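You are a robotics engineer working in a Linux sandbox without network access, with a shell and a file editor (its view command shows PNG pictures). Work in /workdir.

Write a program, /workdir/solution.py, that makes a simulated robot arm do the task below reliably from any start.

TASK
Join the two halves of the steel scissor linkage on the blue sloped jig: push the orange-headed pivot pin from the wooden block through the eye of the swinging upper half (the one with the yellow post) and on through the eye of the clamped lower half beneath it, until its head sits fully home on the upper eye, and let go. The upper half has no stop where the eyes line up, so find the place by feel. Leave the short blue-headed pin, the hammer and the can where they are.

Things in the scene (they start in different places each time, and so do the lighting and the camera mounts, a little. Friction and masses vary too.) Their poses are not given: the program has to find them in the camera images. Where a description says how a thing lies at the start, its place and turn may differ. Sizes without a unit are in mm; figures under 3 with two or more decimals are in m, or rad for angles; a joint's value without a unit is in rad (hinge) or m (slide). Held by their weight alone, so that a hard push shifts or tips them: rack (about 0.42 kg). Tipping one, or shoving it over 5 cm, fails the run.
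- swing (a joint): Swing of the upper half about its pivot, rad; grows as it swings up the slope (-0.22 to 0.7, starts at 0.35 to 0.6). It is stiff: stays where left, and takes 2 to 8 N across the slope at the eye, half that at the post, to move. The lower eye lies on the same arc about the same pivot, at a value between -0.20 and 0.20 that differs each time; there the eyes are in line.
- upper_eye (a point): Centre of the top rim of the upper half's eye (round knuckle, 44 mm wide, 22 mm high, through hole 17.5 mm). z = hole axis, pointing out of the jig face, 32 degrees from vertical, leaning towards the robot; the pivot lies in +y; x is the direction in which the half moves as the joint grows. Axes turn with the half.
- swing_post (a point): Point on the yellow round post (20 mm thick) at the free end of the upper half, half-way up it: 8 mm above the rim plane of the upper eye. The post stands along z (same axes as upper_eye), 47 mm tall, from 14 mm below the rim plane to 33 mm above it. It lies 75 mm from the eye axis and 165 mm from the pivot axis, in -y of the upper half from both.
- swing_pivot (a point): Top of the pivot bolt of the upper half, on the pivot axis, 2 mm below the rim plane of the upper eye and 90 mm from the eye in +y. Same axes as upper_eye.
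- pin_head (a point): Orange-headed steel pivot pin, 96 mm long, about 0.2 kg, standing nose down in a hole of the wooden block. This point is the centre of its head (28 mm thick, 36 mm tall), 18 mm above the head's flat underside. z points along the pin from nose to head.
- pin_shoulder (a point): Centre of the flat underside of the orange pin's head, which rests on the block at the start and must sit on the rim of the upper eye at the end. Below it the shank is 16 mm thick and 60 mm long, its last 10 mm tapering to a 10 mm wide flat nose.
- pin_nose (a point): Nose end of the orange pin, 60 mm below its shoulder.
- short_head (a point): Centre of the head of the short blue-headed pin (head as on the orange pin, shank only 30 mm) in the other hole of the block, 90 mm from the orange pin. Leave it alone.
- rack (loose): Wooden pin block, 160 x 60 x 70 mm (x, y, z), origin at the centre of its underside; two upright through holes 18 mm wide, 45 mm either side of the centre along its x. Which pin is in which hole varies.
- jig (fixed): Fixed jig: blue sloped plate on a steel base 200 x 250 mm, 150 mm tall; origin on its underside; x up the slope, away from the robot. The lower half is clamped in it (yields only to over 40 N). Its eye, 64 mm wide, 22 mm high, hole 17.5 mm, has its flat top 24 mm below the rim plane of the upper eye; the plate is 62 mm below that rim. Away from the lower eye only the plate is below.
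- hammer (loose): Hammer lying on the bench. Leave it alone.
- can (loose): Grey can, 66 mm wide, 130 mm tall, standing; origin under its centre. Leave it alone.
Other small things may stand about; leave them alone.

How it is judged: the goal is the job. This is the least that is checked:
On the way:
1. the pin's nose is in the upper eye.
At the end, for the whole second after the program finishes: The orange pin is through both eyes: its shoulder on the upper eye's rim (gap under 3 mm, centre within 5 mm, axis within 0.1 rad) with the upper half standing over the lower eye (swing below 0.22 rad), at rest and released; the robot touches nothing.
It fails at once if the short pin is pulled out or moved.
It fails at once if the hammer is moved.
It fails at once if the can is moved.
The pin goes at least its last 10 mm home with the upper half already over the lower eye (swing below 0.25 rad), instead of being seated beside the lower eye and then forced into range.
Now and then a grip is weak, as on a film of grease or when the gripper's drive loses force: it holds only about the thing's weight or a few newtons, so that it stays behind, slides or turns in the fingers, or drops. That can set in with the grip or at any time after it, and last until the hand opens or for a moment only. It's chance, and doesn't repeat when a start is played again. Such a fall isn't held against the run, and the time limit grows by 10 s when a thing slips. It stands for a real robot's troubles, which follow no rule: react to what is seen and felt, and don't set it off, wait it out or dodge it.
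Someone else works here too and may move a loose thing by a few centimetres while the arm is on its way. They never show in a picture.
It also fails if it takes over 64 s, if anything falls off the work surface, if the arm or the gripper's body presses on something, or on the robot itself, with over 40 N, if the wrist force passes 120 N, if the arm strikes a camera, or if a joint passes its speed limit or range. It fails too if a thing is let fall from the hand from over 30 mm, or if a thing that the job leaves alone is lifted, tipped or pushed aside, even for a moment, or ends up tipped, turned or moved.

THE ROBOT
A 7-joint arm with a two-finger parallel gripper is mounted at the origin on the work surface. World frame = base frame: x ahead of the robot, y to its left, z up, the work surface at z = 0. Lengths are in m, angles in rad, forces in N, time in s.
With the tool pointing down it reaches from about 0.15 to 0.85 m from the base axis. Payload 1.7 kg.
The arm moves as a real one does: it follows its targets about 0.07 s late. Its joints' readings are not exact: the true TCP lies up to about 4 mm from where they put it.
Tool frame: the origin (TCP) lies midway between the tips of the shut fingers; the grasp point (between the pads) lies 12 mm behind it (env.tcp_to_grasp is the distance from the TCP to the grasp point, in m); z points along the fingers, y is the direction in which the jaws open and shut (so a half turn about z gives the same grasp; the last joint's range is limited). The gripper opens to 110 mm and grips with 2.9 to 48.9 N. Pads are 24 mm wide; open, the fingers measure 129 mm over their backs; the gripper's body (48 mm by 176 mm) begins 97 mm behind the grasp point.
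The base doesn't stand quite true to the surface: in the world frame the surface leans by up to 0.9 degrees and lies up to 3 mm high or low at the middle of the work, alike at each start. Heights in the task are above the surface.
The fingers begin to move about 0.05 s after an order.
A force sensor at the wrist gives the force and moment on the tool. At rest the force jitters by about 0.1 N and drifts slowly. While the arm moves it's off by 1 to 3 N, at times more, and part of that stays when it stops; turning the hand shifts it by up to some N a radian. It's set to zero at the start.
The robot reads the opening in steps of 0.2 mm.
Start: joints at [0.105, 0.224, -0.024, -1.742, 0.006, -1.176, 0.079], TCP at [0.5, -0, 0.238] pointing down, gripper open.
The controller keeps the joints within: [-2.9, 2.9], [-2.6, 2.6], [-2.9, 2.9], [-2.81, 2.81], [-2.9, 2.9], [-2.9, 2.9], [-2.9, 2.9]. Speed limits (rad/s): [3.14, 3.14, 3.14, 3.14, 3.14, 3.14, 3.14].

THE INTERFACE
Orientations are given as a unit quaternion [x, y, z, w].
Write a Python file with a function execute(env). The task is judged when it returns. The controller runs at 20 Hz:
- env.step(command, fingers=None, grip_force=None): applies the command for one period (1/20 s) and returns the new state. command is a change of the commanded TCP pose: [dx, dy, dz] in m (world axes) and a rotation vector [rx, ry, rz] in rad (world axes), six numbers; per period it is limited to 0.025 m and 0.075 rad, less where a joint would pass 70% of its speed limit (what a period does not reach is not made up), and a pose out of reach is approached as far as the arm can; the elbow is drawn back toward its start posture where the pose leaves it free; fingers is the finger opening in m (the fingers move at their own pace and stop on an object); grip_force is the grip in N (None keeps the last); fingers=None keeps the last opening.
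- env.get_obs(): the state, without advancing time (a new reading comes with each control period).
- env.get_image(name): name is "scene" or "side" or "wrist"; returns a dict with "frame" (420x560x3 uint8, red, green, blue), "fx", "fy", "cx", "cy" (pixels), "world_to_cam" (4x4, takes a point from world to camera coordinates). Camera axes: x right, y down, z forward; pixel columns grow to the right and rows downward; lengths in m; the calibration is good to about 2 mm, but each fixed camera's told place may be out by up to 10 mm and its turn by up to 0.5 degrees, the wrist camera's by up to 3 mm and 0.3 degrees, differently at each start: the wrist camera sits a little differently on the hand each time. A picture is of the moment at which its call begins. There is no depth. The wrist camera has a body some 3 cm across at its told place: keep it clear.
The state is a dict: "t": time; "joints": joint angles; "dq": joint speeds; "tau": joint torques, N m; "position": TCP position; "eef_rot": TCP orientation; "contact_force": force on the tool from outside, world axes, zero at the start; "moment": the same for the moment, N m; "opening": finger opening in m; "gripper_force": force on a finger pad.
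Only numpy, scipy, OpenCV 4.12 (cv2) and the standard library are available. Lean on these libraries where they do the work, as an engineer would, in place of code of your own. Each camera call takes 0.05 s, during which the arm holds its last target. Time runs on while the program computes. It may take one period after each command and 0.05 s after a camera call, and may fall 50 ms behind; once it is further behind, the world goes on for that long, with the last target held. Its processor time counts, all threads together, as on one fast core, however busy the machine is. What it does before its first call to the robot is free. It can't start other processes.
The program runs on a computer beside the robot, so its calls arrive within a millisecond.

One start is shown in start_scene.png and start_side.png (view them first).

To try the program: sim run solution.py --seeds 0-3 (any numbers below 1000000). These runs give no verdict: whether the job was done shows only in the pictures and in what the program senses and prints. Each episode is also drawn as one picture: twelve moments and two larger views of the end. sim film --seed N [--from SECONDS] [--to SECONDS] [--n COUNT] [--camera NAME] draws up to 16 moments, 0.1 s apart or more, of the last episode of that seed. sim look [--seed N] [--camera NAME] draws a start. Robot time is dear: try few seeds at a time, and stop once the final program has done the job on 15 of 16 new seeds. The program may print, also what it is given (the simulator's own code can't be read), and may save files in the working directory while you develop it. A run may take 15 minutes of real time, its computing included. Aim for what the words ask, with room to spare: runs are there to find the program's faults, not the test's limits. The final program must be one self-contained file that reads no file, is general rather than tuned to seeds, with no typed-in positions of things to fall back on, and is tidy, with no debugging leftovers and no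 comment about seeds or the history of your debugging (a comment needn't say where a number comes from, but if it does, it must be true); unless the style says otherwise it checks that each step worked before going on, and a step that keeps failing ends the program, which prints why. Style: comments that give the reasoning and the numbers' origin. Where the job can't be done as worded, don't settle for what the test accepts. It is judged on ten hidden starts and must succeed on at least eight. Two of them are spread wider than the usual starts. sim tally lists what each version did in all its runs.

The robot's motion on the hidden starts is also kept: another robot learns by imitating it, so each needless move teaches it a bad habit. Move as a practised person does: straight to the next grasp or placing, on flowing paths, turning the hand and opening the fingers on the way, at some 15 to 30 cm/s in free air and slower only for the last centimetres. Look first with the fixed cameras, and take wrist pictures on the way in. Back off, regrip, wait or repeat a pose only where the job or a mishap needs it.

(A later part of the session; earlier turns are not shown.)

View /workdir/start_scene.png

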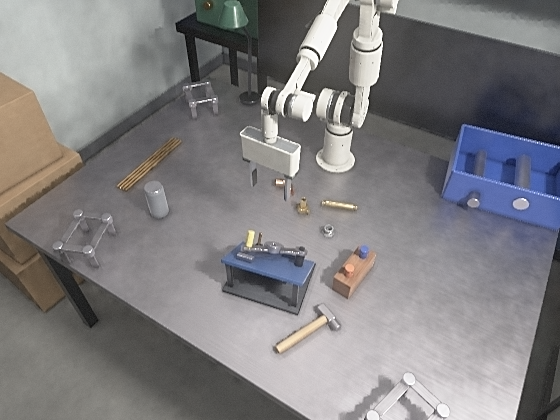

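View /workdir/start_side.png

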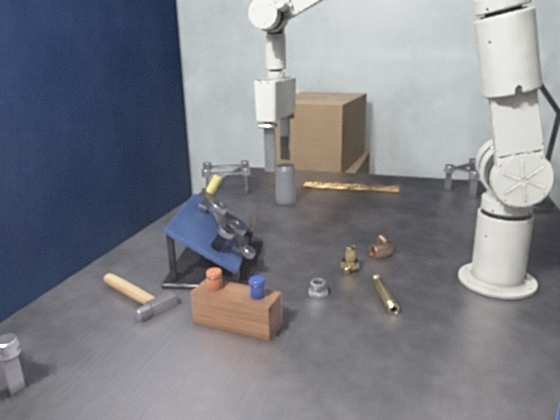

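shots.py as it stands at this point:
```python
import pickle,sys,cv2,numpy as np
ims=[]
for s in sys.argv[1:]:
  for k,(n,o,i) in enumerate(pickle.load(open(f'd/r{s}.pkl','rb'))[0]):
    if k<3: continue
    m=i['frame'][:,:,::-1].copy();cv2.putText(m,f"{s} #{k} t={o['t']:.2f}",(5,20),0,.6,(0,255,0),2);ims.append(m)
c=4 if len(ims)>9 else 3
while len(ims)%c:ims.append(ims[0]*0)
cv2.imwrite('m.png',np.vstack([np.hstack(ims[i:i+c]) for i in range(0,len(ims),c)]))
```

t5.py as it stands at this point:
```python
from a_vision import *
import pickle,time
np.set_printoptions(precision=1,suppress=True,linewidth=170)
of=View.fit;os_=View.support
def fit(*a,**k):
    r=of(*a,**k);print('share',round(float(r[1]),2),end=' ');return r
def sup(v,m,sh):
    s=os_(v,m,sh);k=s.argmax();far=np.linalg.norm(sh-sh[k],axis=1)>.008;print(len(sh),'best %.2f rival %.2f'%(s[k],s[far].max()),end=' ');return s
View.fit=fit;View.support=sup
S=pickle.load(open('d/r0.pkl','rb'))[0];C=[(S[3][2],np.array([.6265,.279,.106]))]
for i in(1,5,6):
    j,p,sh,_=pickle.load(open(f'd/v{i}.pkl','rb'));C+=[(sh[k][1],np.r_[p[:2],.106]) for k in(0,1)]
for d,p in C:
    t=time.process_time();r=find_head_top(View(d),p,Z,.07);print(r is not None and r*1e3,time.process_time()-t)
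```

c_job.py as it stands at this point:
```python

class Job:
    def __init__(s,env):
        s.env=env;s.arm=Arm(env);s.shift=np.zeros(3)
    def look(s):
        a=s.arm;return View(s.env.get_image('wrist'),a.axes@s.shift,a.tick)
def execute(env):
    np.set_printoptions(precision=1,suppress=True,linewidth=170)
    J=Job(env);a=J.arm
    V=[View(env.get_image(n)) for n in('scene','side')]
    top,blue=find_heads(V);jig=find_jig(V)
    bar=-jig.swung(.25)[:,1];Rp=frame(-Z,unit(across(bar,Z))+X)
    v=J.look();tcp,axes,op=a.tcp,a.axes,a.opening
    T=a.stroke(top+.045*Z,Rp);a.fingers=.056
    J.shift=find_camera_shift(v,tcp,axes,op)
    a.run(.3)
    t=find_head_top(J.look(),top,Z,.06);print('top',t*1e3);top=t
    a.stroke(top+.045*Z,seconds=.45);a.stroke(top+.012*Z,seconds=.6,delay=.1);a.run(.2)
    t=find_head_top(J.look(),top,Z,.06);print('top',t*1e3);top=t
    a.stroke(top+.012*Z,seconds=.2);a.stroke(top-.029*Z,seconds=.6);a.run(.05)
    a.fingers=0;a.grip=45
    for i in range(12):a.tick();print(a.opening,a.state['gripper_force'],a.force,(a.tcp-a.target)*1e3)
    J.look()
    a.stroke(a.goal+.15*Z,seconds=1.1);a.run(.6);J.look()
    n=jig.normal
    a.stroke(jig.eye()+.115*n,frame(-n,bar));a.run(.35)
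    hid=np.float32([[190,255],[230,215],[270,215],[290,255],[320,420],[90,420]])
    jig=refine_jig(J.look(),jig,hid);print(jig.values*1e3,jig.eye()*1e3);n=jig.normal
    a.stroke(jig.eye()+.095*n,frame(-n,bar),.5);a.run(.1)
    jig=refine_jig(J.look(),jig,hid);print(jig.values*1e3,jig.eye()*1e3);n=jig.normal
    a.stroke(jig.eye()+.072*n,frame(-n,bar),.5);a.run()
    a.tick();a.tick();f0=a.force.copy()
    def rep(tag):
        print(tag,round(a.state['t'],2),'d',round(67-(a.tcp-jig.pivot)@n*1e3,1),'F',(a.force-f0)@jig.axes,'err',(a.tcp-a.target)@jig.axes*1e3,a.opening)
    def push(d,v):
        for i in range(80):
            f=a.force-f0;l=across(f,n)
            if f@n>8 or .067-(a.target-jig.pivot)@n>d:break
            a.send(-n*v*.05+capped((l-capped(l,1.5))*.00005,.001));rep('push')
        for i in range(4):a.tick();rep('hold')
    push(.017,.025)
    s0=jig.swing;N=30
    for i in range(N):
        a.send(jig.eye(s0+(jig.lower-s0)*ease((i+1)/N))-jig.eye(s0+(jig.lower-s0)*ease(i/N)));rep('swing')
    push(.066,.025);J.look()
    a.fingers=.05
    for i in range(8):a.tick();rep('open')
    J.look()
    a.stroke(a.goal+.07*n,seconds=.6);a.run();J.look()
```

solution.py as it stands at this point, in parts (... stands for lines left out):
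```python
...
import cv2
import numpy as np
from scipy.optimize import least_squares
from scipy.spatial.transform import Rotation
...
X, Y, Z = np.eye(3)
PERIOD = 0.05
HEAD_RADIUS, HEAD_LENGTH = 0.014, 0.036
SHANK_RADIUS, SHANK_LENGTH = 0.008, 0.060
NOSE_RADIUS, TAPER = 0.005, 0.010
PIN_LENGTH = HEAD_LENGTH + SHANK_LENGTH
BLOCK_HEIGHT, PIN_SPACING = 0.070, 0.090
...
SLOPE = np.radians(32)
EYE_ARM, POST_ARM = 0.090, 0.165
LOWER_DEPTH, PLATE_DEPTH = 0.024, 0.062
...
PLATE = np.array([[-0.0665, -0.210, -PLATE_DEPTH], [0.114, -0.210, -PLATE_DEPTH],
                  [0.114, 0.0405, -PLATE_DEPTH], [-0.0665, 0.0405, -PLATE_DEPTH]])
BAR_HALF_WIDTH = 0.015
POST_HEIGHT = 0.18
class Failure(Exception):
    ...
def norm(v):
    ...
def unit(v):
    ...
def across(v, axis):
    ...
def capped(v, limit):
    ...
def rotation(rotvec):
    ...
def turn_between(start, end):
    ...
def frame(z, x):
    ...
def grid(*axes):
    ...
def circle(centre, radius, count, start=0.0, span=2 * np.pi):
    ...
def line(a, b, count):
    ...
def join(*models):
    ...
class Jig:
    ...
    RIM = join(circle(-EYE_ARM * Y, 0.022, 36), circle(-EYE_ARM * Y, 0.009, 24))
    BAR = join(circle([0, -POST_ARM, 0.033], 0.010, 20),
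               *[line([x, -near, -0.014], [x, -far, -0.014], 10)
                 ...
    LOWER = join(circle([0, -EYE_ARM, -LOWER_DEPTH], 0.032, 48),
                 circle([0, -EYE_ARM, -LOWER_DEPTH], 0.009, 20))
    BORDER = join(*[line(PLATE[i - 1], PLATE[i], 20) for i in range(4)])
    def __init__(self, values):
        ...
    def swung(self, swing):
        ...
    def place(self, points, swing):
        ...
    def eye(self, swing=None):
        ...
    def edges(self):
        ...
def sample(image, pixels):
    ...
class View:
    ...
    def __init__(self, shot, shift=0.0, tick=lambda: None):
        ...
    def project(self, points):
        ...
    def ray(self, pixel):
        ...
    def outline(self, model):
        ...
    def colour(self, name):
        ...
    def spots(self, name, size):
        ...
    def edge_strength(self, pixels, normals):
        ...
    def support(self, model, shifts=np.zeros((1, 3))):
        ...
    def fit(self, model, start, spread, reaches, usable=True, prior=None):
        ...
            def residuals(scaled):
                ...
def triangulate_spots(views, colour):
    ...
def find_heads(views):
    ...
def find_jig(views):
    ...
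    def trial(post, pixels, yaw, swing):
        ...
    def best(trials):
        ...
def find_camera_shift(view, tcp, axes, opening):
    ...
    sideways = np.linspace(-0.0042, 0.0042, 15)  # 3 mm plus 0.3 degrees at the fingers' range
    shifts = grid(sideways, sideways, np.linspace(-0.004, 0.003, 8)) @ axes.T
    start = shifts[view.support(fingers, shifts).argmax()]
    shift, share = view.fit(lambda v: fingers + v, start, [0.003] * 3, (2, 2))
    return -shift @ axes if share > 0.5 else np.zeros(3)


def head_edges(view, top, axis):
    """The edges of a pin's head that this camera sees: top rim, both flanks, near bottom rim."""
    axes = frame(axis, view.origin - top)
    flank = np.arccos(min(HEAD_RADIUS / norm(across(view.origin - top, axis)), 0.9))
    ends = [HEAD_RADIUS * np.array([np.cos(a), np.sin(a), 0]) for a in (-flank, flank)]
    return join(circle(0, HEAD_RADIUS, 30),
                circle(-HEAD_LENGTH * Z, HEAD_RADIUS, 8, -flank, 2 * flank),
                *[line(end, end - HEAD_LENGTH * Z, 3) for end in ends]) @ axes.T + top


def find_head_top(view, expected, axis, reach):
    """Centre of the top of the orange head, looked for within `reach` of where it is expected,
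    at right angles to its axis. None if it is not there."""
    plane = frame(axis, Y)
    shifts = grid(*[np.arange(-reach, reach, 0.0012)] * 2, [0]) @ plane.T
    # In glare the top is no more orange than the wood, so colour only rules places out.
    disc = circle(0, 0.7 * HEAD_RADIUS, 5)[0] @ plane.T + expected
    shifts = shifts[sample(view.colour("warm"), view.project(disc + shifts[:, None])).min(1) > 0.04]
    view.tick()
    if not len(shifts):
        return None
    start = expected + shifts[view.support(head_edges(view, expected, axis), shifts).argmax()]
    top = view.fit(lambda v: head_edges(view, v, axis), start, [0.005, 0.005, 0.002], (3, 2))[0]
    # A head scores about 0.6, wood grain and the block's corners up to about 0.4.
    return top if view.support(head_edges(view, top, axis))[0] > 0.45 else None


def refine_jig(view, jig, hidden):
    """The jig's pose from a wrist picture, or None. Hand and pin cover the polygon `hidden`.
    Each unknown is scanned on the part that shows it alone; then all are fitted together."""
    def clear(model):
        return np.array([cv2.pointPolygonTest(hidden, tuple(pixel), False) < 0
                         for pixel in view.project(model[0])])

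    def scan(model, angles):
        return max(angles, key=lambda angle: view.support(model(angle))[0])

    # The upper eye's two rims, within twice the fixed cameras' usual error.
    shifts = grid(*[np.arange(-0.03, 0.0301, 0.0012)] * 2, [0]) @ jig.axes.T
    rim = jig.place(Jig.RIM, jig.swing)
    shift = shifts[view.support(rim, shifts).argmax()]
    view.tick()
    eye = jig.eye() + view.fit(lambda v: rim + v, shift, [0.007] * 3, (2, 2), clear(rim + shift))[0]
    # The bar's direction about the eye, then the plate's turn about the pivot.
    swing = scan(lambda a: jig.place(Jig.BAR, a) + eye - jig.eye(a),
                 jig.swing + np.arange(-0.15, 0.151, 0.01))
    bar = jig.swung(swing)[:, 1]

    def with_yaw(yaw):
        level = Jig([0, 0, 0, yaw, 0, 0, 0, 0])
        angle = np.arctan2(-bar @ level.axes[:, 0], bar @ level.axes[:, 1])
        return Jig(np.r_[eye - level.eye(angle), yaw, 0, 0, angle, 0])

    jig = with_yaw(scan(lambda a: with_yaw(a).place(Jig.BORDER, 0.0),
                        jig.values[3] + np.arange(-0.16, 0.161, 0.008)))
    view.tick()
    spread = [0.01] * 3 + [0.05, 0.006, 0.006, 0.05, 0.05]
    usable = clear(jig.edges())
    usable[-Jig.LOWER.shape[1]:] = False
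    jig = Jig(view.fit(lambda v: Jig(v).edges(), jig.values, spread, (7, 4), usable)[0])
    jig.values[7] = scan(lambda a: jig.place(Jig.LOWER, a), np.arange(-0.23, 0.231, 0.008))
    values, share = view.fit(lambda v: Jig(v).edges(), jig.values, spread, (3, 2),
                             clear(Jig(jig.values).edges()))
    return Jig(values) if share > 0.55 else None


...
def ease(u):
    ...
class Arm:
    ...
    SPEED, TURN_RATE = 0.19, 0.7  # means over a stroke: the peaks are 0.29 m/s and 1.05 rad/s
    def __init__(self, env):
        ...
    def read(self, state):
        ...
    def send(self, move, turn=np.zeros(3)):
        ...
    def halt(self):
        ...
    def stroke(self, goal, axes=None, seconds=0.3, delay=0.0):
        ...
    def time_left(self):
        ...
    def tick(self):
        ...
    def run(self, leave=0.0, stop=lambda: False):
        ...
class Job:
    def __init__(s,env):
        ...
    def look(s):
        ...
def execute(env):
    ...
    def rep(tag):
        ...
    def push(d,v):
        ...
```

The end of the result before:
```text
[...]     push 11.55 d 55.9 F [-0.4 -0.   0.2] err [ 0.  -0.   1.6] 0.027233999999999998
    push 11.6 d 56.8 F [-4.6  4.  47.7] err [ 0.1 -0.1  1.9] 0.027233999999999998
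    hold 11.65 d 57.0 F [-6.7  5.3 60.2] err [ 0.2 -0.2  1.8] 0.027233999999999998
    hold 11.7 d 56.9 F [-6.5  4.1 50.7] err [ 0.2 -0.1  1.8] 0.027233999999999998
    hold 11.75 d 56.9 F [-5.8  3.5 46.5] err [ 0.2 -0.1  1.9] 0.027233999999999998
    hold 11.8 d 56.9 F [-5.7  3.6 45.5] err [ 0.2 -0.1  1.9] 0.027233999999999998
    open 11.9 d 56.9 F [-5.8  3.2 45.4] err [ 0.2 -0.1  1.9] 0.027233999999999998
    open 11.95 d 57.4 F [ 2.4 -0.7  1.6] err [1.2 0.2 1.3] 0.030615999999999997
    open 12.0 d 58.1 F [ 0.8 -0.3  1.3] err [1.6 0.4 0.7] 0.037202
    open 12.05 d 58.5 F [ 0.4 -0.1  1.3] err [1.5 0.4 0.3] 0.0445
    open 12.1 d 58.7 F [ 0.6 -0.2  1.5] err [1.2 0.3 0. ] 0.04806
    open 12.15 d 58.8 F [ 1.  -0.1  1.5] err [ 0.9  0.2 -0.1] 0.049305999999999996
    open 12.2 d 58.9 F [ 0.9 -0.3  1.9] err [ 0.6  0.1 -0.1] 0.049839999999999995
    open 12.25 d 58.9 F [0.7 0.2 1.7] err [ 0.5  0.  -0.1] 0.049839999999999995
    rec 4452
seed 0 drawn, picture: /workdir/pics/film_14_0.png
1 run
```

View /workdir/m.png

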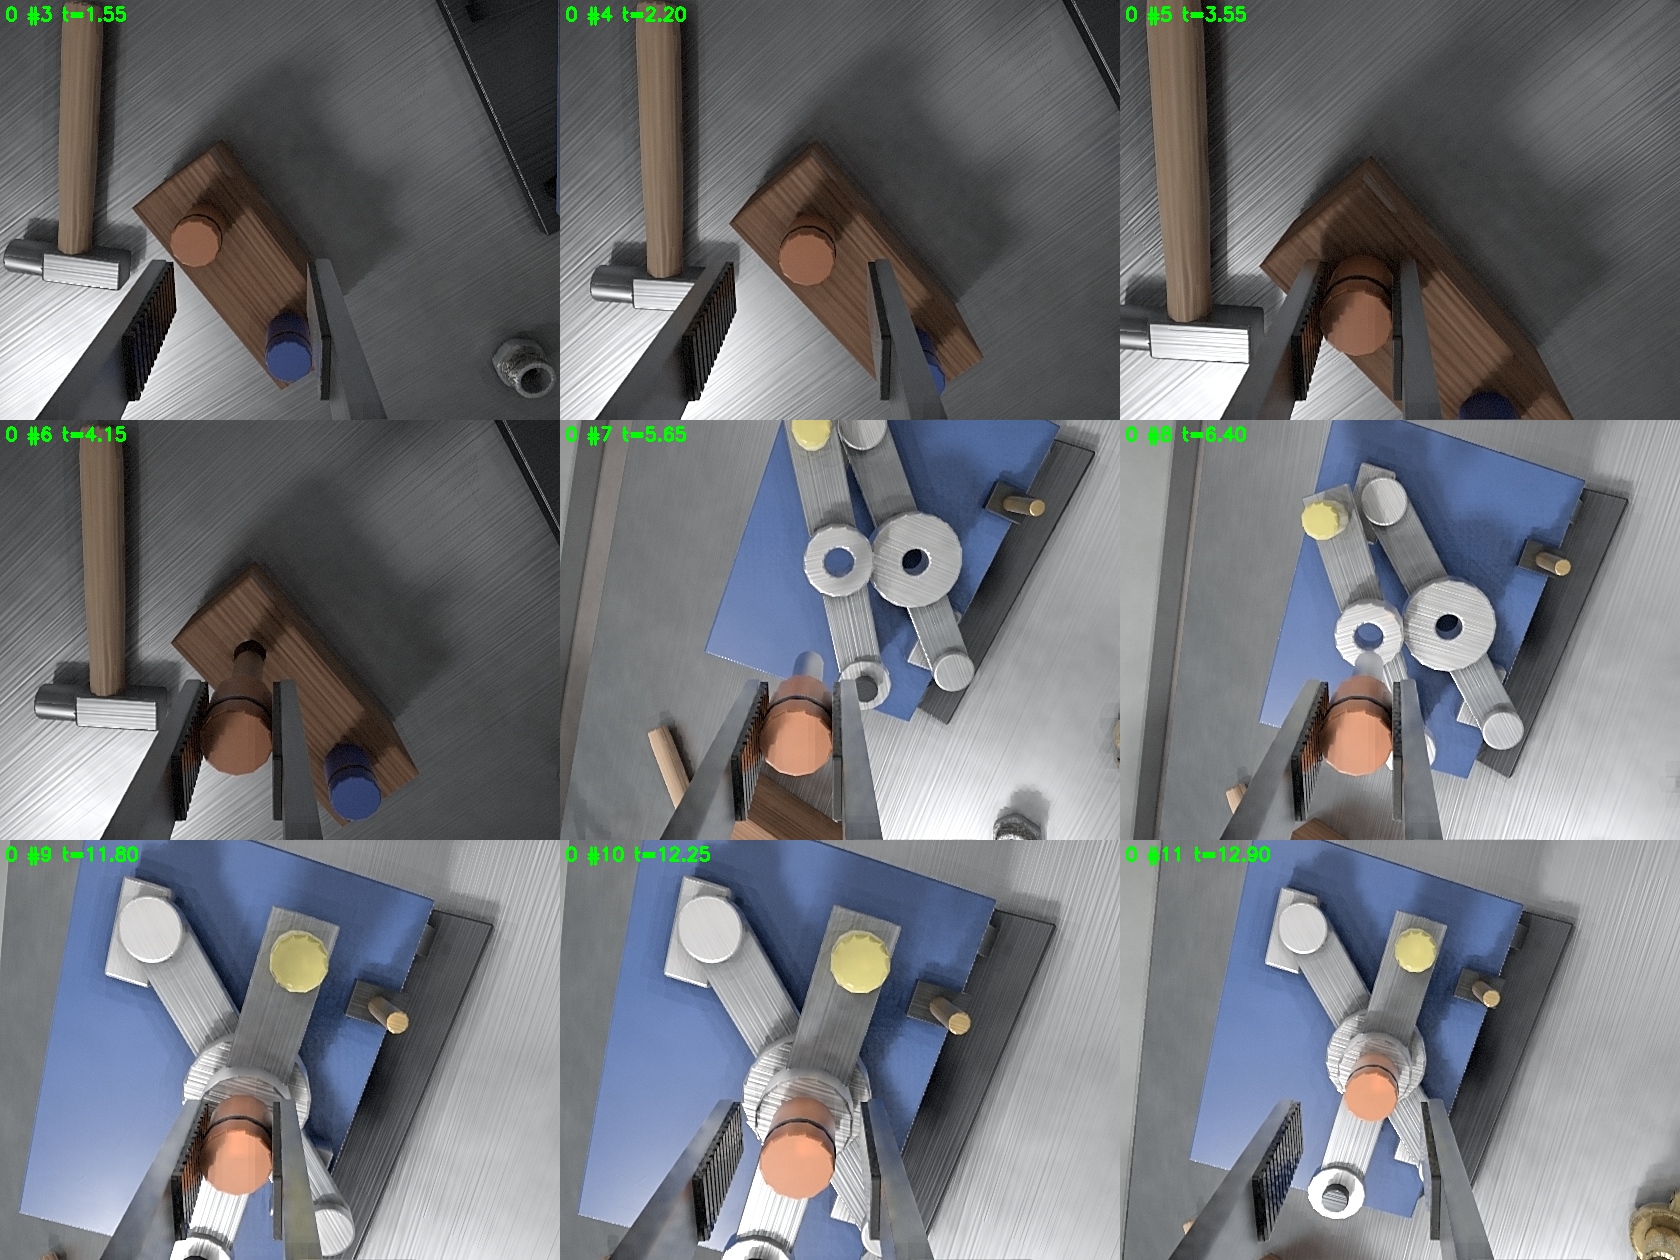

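```bash
cd /workdir; python3 - <<'E'
s=open('a_vision.py').read()
b=s.index('def refine_jig')
s=s[:b]+'''def pin_edges(view, top, axis):
    """The head's edges, the shank's flanks beyond the head's cover, and the nose's near rim."""
    nose = top - PIN_LENGTH * axis
    shank = join(circle(0, NOSE_RADIUS, 8, -1.2, 2.4),
                 *[line([0, y, TAPER], [0, y, 0.040], 5) for y in (-SHANK_RADIUS, SHANK_RADIUS)],
                 *[line(s * NOSE_RADIUS * Y, [0, s * SHANK_RADIUS, TAPER], 2) for s in (-1, 1)])
    return join(head_edges(view, top, axis), shank @ frame(axis, view.origin - nose).T + nose)


class Hold:
    """Where the pin is in the hand, in tool axes: the top of its head, and its tilt about the
    jaws' direction, the only way it can turn between two flat pads."""

    def __init__(self, values):
        self.values = np.array(values, float)
        self.top, self.tilt = self.values[:3], self.values[3]
        self.ahead = np.array([np.sin(self.tilt), 0, np.cos(self.tilt)])
        self.nose = self.top + PIN_LENGTH * self.ahead


'''+s[b:]
open('a_vision.py','w').write(s)
E
cat > t6.py <<'E'
from a_vision import *
import pickle,time
np.set_printoptions(precision=1,suppress=True,linewidth=170)
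def draw(view,M,img,sc,col=(0,255,0)):
    for p in view.project(M[0]): cv2.circle(img,tuple(np.round(((p+.5)*sc-.5)*16).astype(int)),24,col,-1,cv2.LINE_AA,4)
S=pickle.load(open('d/r0.pkl','rb'))[0]
Q=lambda o:Rotation.from_quat(o['eef_rot']).as_matrix()
o=S[2][1];sh=find_camera_shift(View(S[2][2]),o['position'],Q(o),o['opening']);ims=[]
for k in range(3,12):
    _,o,d=S[k];R=Q(o);v=View(d,R@sh);print(k,'cam',(v.origin-o['position'])@R*1e3,end=' ')
    if k in(3,4,5):print('top',find_head_top(v,np.array([.629,.274,.106]),Z,.02)*1e3,end=' ')
    if k in(3,4,11): print();continue
    def m(x):
        h=Hold(x);return pin_edges(v,o['position']+R@h.top,-R@h.ahead)
    x,q=v.fit(m,[0,0,-.03,0],[.003,.0005,.004,.03],(6,3,2));print(x*1e3,Hold(x).nose*1e3,q,v.support(m(x)))
    im=cv2.resize(d['frame'][:,:,::-1],None,fx=5,fy=5,interpolation=cv2.INTER_CUBIC);draw(v,m(x),im,5);ims.append(im[1050:1850,950:1430])
cv2.imwrite('m.png',np.hstack(ims[1:5]))
E
python3 t6.py
```

View /workdir/m.png

```text
3 cam [  84.3   14.7 -177. ] top [628.2 275.2 103.6] 
4 cam [  84.3   14.7 -177. ] top [629.9 273.3 104.9] 
5 cam [  84.3   14.7 -177. ] top [629.1 272.9 104. ] [ -5.   -0.3 -22.2  27.4] [-2.4 -0.3 73.7] 0.4696969696969697 [0.5]
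6 cam [  84.3   14.7 -177. ] [ -4.3  -0.3 -22.9  28.5] [-1.6 -0.3 73.1] 0.5303030303030303 [0.5]
7 cam [  84.3   14.7 -177. ] [ -4.6  -0.2 -23.    0.7] [-4.5 -0.2 73. ] 0.6363636363636364 [0.6]
8 cam [  84.3   14.7 -177. ] [ -2.2  -0.3 -26.6   8. ] [-1.5 -0.3 69.4] 0.4696969696969697 [0.4]
9 cam [  84.3   14.7 -177. ] [ -4.7  -0.1 -22.1  -3.6] [-5.1 -0.1 73.9] 0.48484848484848486 [0.5]
10 cam [  84.3   14.7 -177. ] [  1.5   0.7 -30.3 -40. ] [-2.3  0.7 65.6] 0.3484848484848485 [0.4]
11 cam [  84.3   14.7 -177. ]
```

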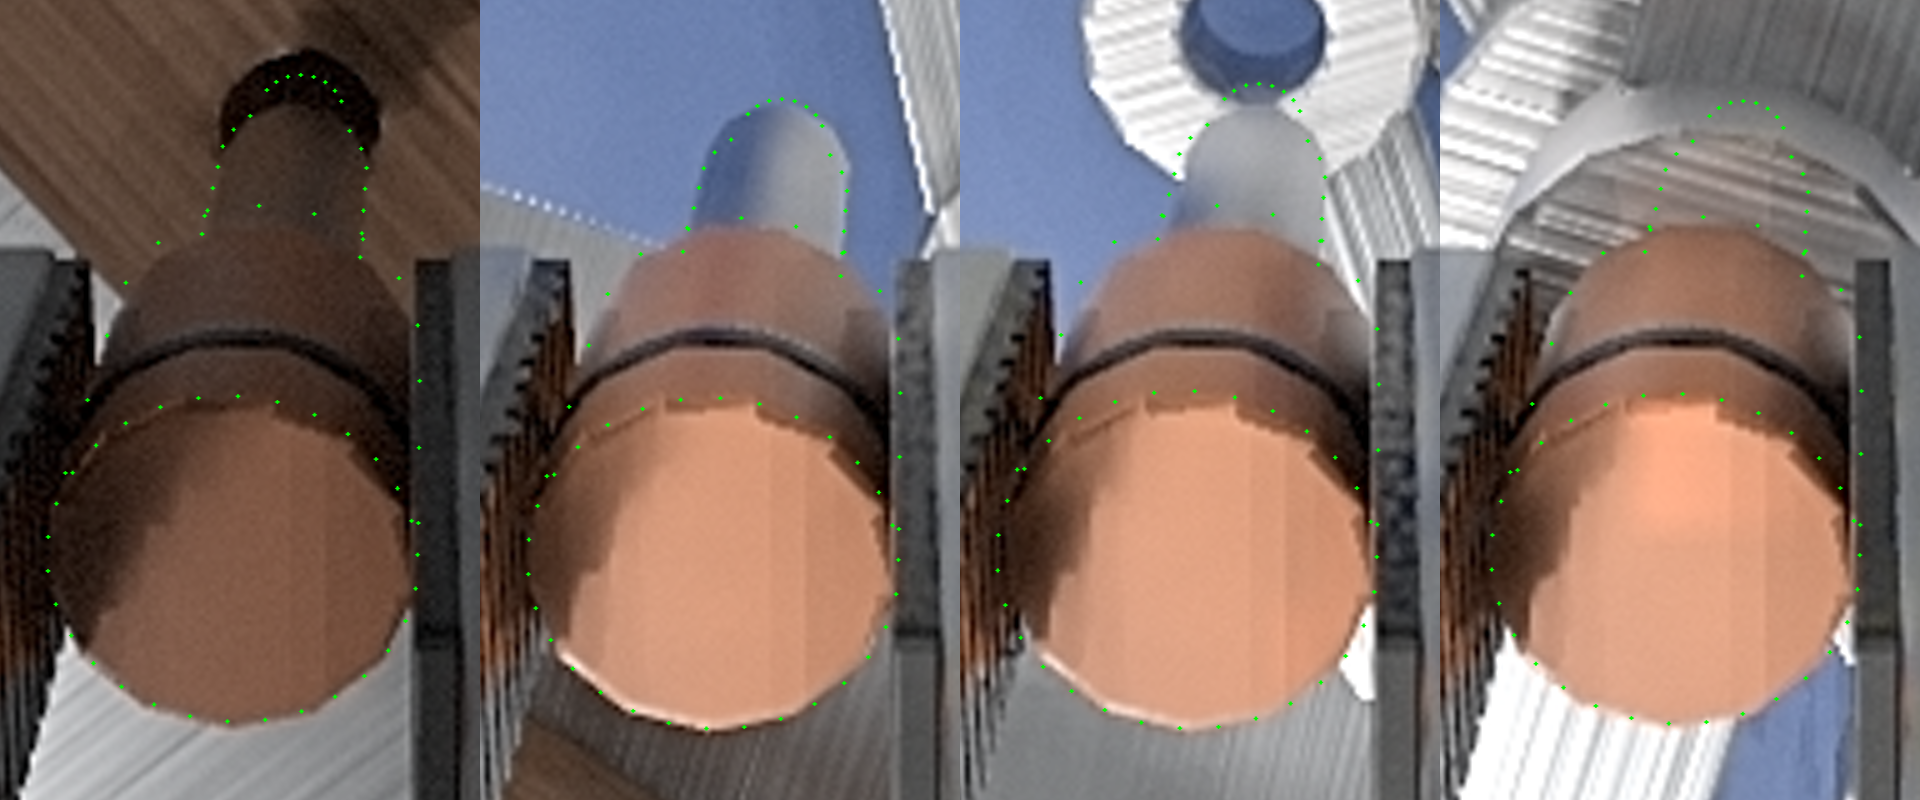

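```bash
cd /workdir; cp d/r0.pkl d/first0.pkl; python3 - <<'E'
s=open('c_job.py').read()
s=s[:s.index("    a.stroke(a.goal+.15*Z")].replace(";print(a.opening,a.state['gripper_force'],a.force,(a.tcp-a.target)*1e3)","")+'''    a.stroke(a.goal+.11*Z,seconds=.9);a.run(.1)
    p=np.array([.52,.22,.19]);a.stroke(p);a.run(.1);J.look();p[2]=.072;a.stroke(p,frame(unit(np.array([-.3,0,-1])),X),seconds=1);a.run();a.fingers=.07
    for i in range(5):a.tick()
    a.stroke(a.goal+.12*Z,frame(-Z,X));a.run()
    for i in range(20):a.tick()
    J.look();env.get_image('scene');env.get_image('side')
    a.stroke(np.array([.54,.22,.07]));a.run();a.tick();J.look()
'''
open('probe.py','w').write(open('a_vision.py').read()+open('b_arm.py').read()+s+open('rec.py').read())
E
sim run probe.py --seeds 6; mv d/r_26910.pkl d/r9006.pkl; python3 shots.py 9006
```

View /workdir/m.png

```text
seed 6: ran (11.25 s)
  peaks (forces smoothed over 0.04 s; joint_speed as a share of its limit): {'wrist_N': 3.22, 'joint_speed': 0.37}
  printed:
    top [399.7 367.4 107.2]
    top [399.6 367.3 107.7]
    rec 26910
seed 6 drawn, picture: /workdir/pics/film_15_6.png
1 run
```

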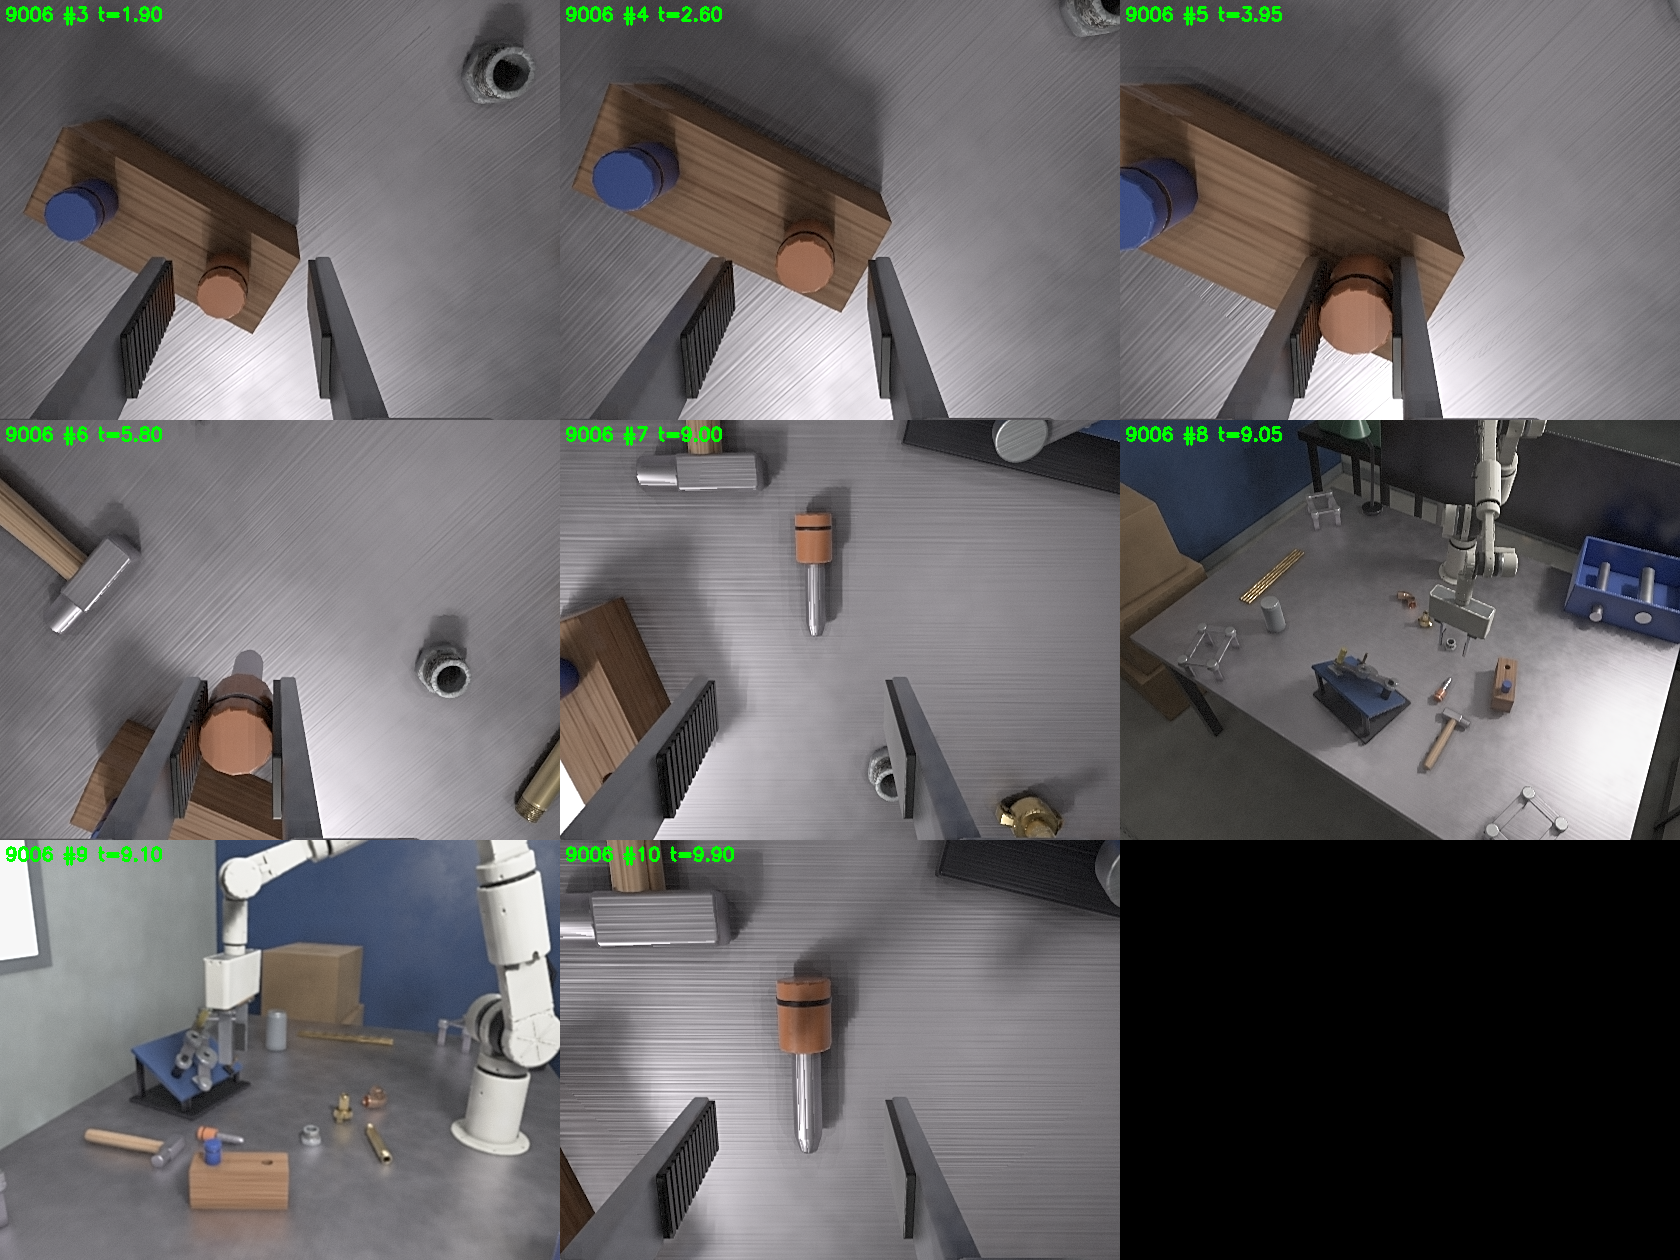

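```bash
cd /workdir; cat > t7.py <<'E'
from a_vision import *
import pickle
S=pickle.load(open('d/r9006.pkl','rb'))[0]
Q=lambda o:Rotation.from_quat(o['eef_rot']).as_matrix()
o=S[2][1];sh=find_camera_shift(View(S[2][2]),o['position'],Q(o),o['opening'])
_,o,d=S[10];v=View(d,Q(o)@sh)
def bp(p):
    r=v.ray(np.array(p));return v.origin+r*(.014-v.origin[2])/r[2]
a,b=bp((243.5,140)),bp((249,311));print(a,b,norm(a-b));e=unit(b-a);f=np.cross(Z,e)
G=grid(np.arange(-.025,.025,.0000667),np.arange(-.01,.11,.0000667));P=a+G[:,1:]*e+G[:,:1]*f
n=len(np.arange(-.025,.025,.0000667));im=cv2.remap(d['frame'][:,:,::-1].copy(),v.project(P).reshape(n,-1,2).astype(np.float32),None,cv2.INTER_CUBIC)
for x in range(0,101,10):cv2.line(im,((x+10)*15,0),((x+10)*15,750),(0,255,0))
for y in(-14,-8,-5,0,5,8,14):cv2.line(im,(0,(y+25)*15),(1800,(y+25)*15),(255,255,0))
cv2.imwrite('m.png',im)
E
python3 t7.py
```

View /workdir/m.png

```text
[0.59187419 0.22203492 0.014     ] [0.4964651  0.22078432 0.014     ] 0.0954172840933318
```

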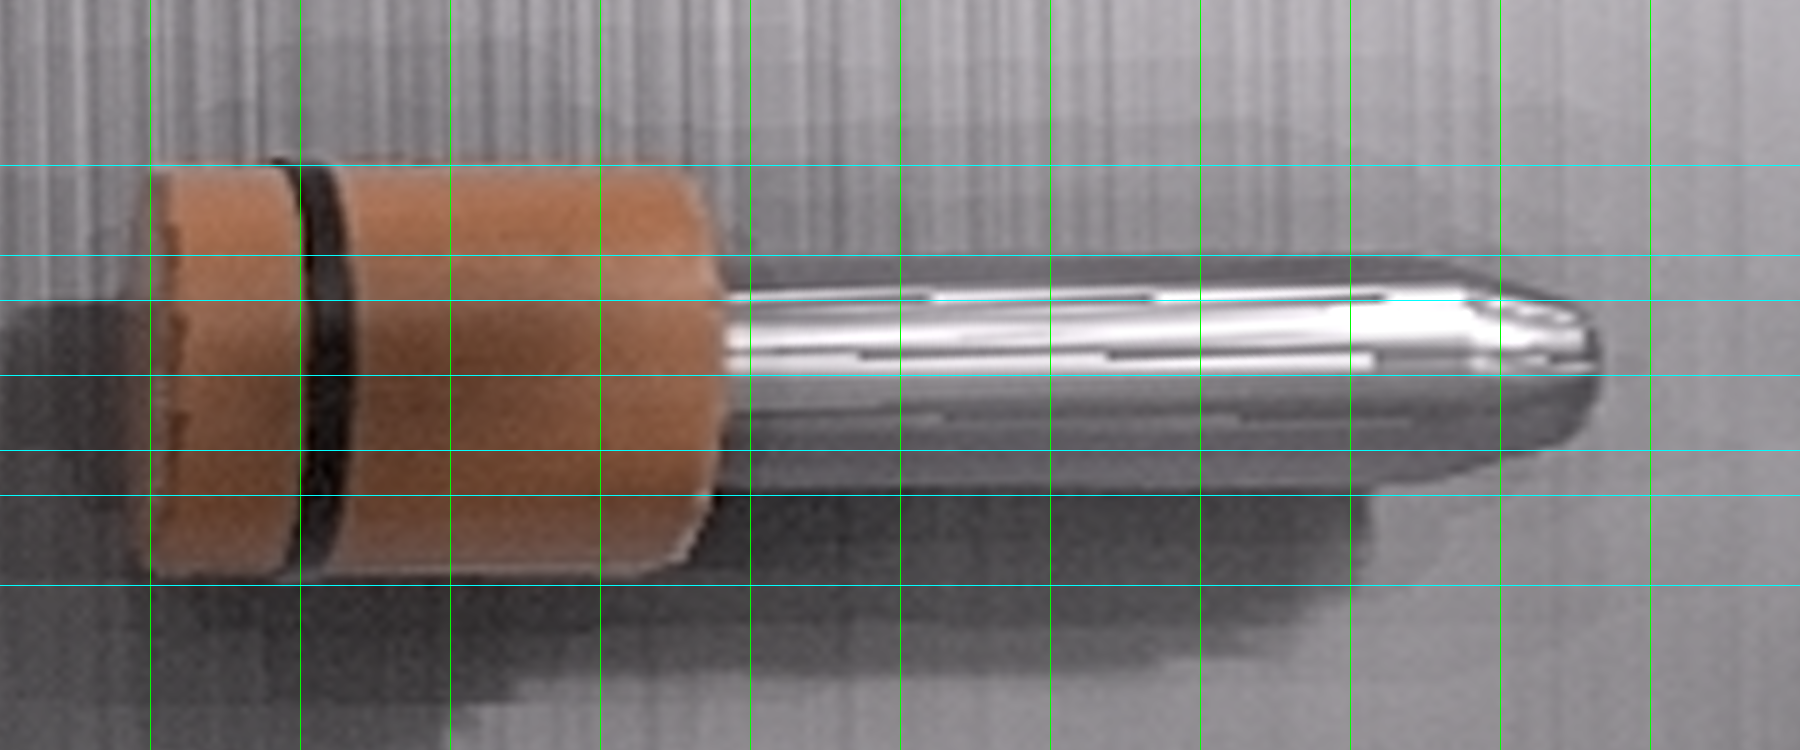

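```bash
cd /workdir; python3 - <<'E'
s=open('a_vision.py').read()
a=s.index('def head_edges');b=s.index('def find_head_top')
s=s[:a]+'''def head_edges(view, top, axis):
    """The edges of the head that face this camera: top rim, dark band, bottom rim and flanks."""
    return HEAD_EDGES @ frame(axis, view.origin - top).T + top


def pin_edges(view, top, axis):
    """The head's edges, and those of the shank's far part and the nose."""
    return PIN_EDGES @ frame(axis, view.origin - top).T + top


'''+s[b:]
a=s.index('def pin_edges',s.index('def find_head_top'));b=s.index('class Hold');c=s.index('def refine_jig')
hold=s[b:c];s=s[:a]+s[c:]
a=s.index('class Jig')
s=s[:a]+'''# The pin with its top at the origin, z towards the head and the camera on the +x side. The radii
# and the band's place are measured in wrist pictures: facets and chamfers take a little off.
HEAD_EDGES = join(circle(0, 0.0132, 28),
                  *[circle(-z * Z, 0.0138, 5, -1.0, 2.0) for z in (0.0095, 0.0125)],
                  circle(-0.0355 * Z, 0.0136, 8, -1.2, 2.4),
                  *[line(y * Y, y * Y - HEAD_LENGTH * Z, 3) for y in (-0.0137, 0.0137)])
PIN_EDGES = join(HEAD_EDGES, circle(-PIN_LENGTH * Z, NOSE_RADIUS, 8, -1.2, 2.4),
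                 *[line([0, y, -0.056], [0, y, TAPER - PIN_LENGTH], 7) for y in (-0.0078, 0.0078)])


'''+hold+s[a:]
open('a_vision.py','w').write(s)
E
python3 t5.py; python3 t6.py
```

View /workdir/m.png

```text
2590 best 0.63 rival 0.38 share 0.75 3 cam [  84.3   14.7 -177. ] top [629.4 274.  105.8] 
4 cam [  84.3   14.7 -177. ] top [628.6 273.7 105. ] 
5 cam [  84.3   14.7 -177. ] top [627.5 274.6 102.6] [ -2.2   0.2 -27.9  18.9] [-0.4  0.2 68.1] 0.581081081081081 [0.5]
6 cam [  84.3   14.7 -177. ] [ -3.8  -0.3 -24.8  -3.7] [-4.1 -0.3 71.2] 0.7702702702702703 [0.6]
7 cam [  84.3   14.7 -177. ] [ -2.7   0.  -27.3  -5.8] [-3.2  0.  68.7] 0.7297297297297297 [0.6]
8 cam [  84.3   14.7 -177. ] [ -3.   -0.1 -26.7  13.6] [-1.7 -0.1 69.3] 0.5675675675675675 [0.6]
9 cam [  84.3   14.7 -177. ] [ -3.1   0.  -25.9  -6.3] [-3.7  0.  70.1] 0.5675675675675675 [0.5]
10 cam [  84.3   14.7 -177. ] [ -0.4   0.7 -31.7 -35.3] [-3.8  0.7 64.2] 0.5 [0.5]
11 cam [  84.3   14.7 -177. ] 
Traceback (most recent call last):
  File "/workdir/t5.py", line 14, in <module>
    t=time.process_time();r=find_head_top(View(d),p,Z,.07);print(r is not None and r*1e3,time.process_time()-t)
                            ~~~~~~~~~~~~~^^^^^^^^^^^^^^^^^
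  File "/workdir/a_vision.py", line 380, in find_head_top
    return top if view.support(head_edges(view, top, axis))[0] > 0.45 else None
                  ~~~~~~~~~~~~^^^^^^^^^^^^^^^^^^^^^^^^^^^^^
TypeError: sup() missing 1 required positional argument: 'sh'
```

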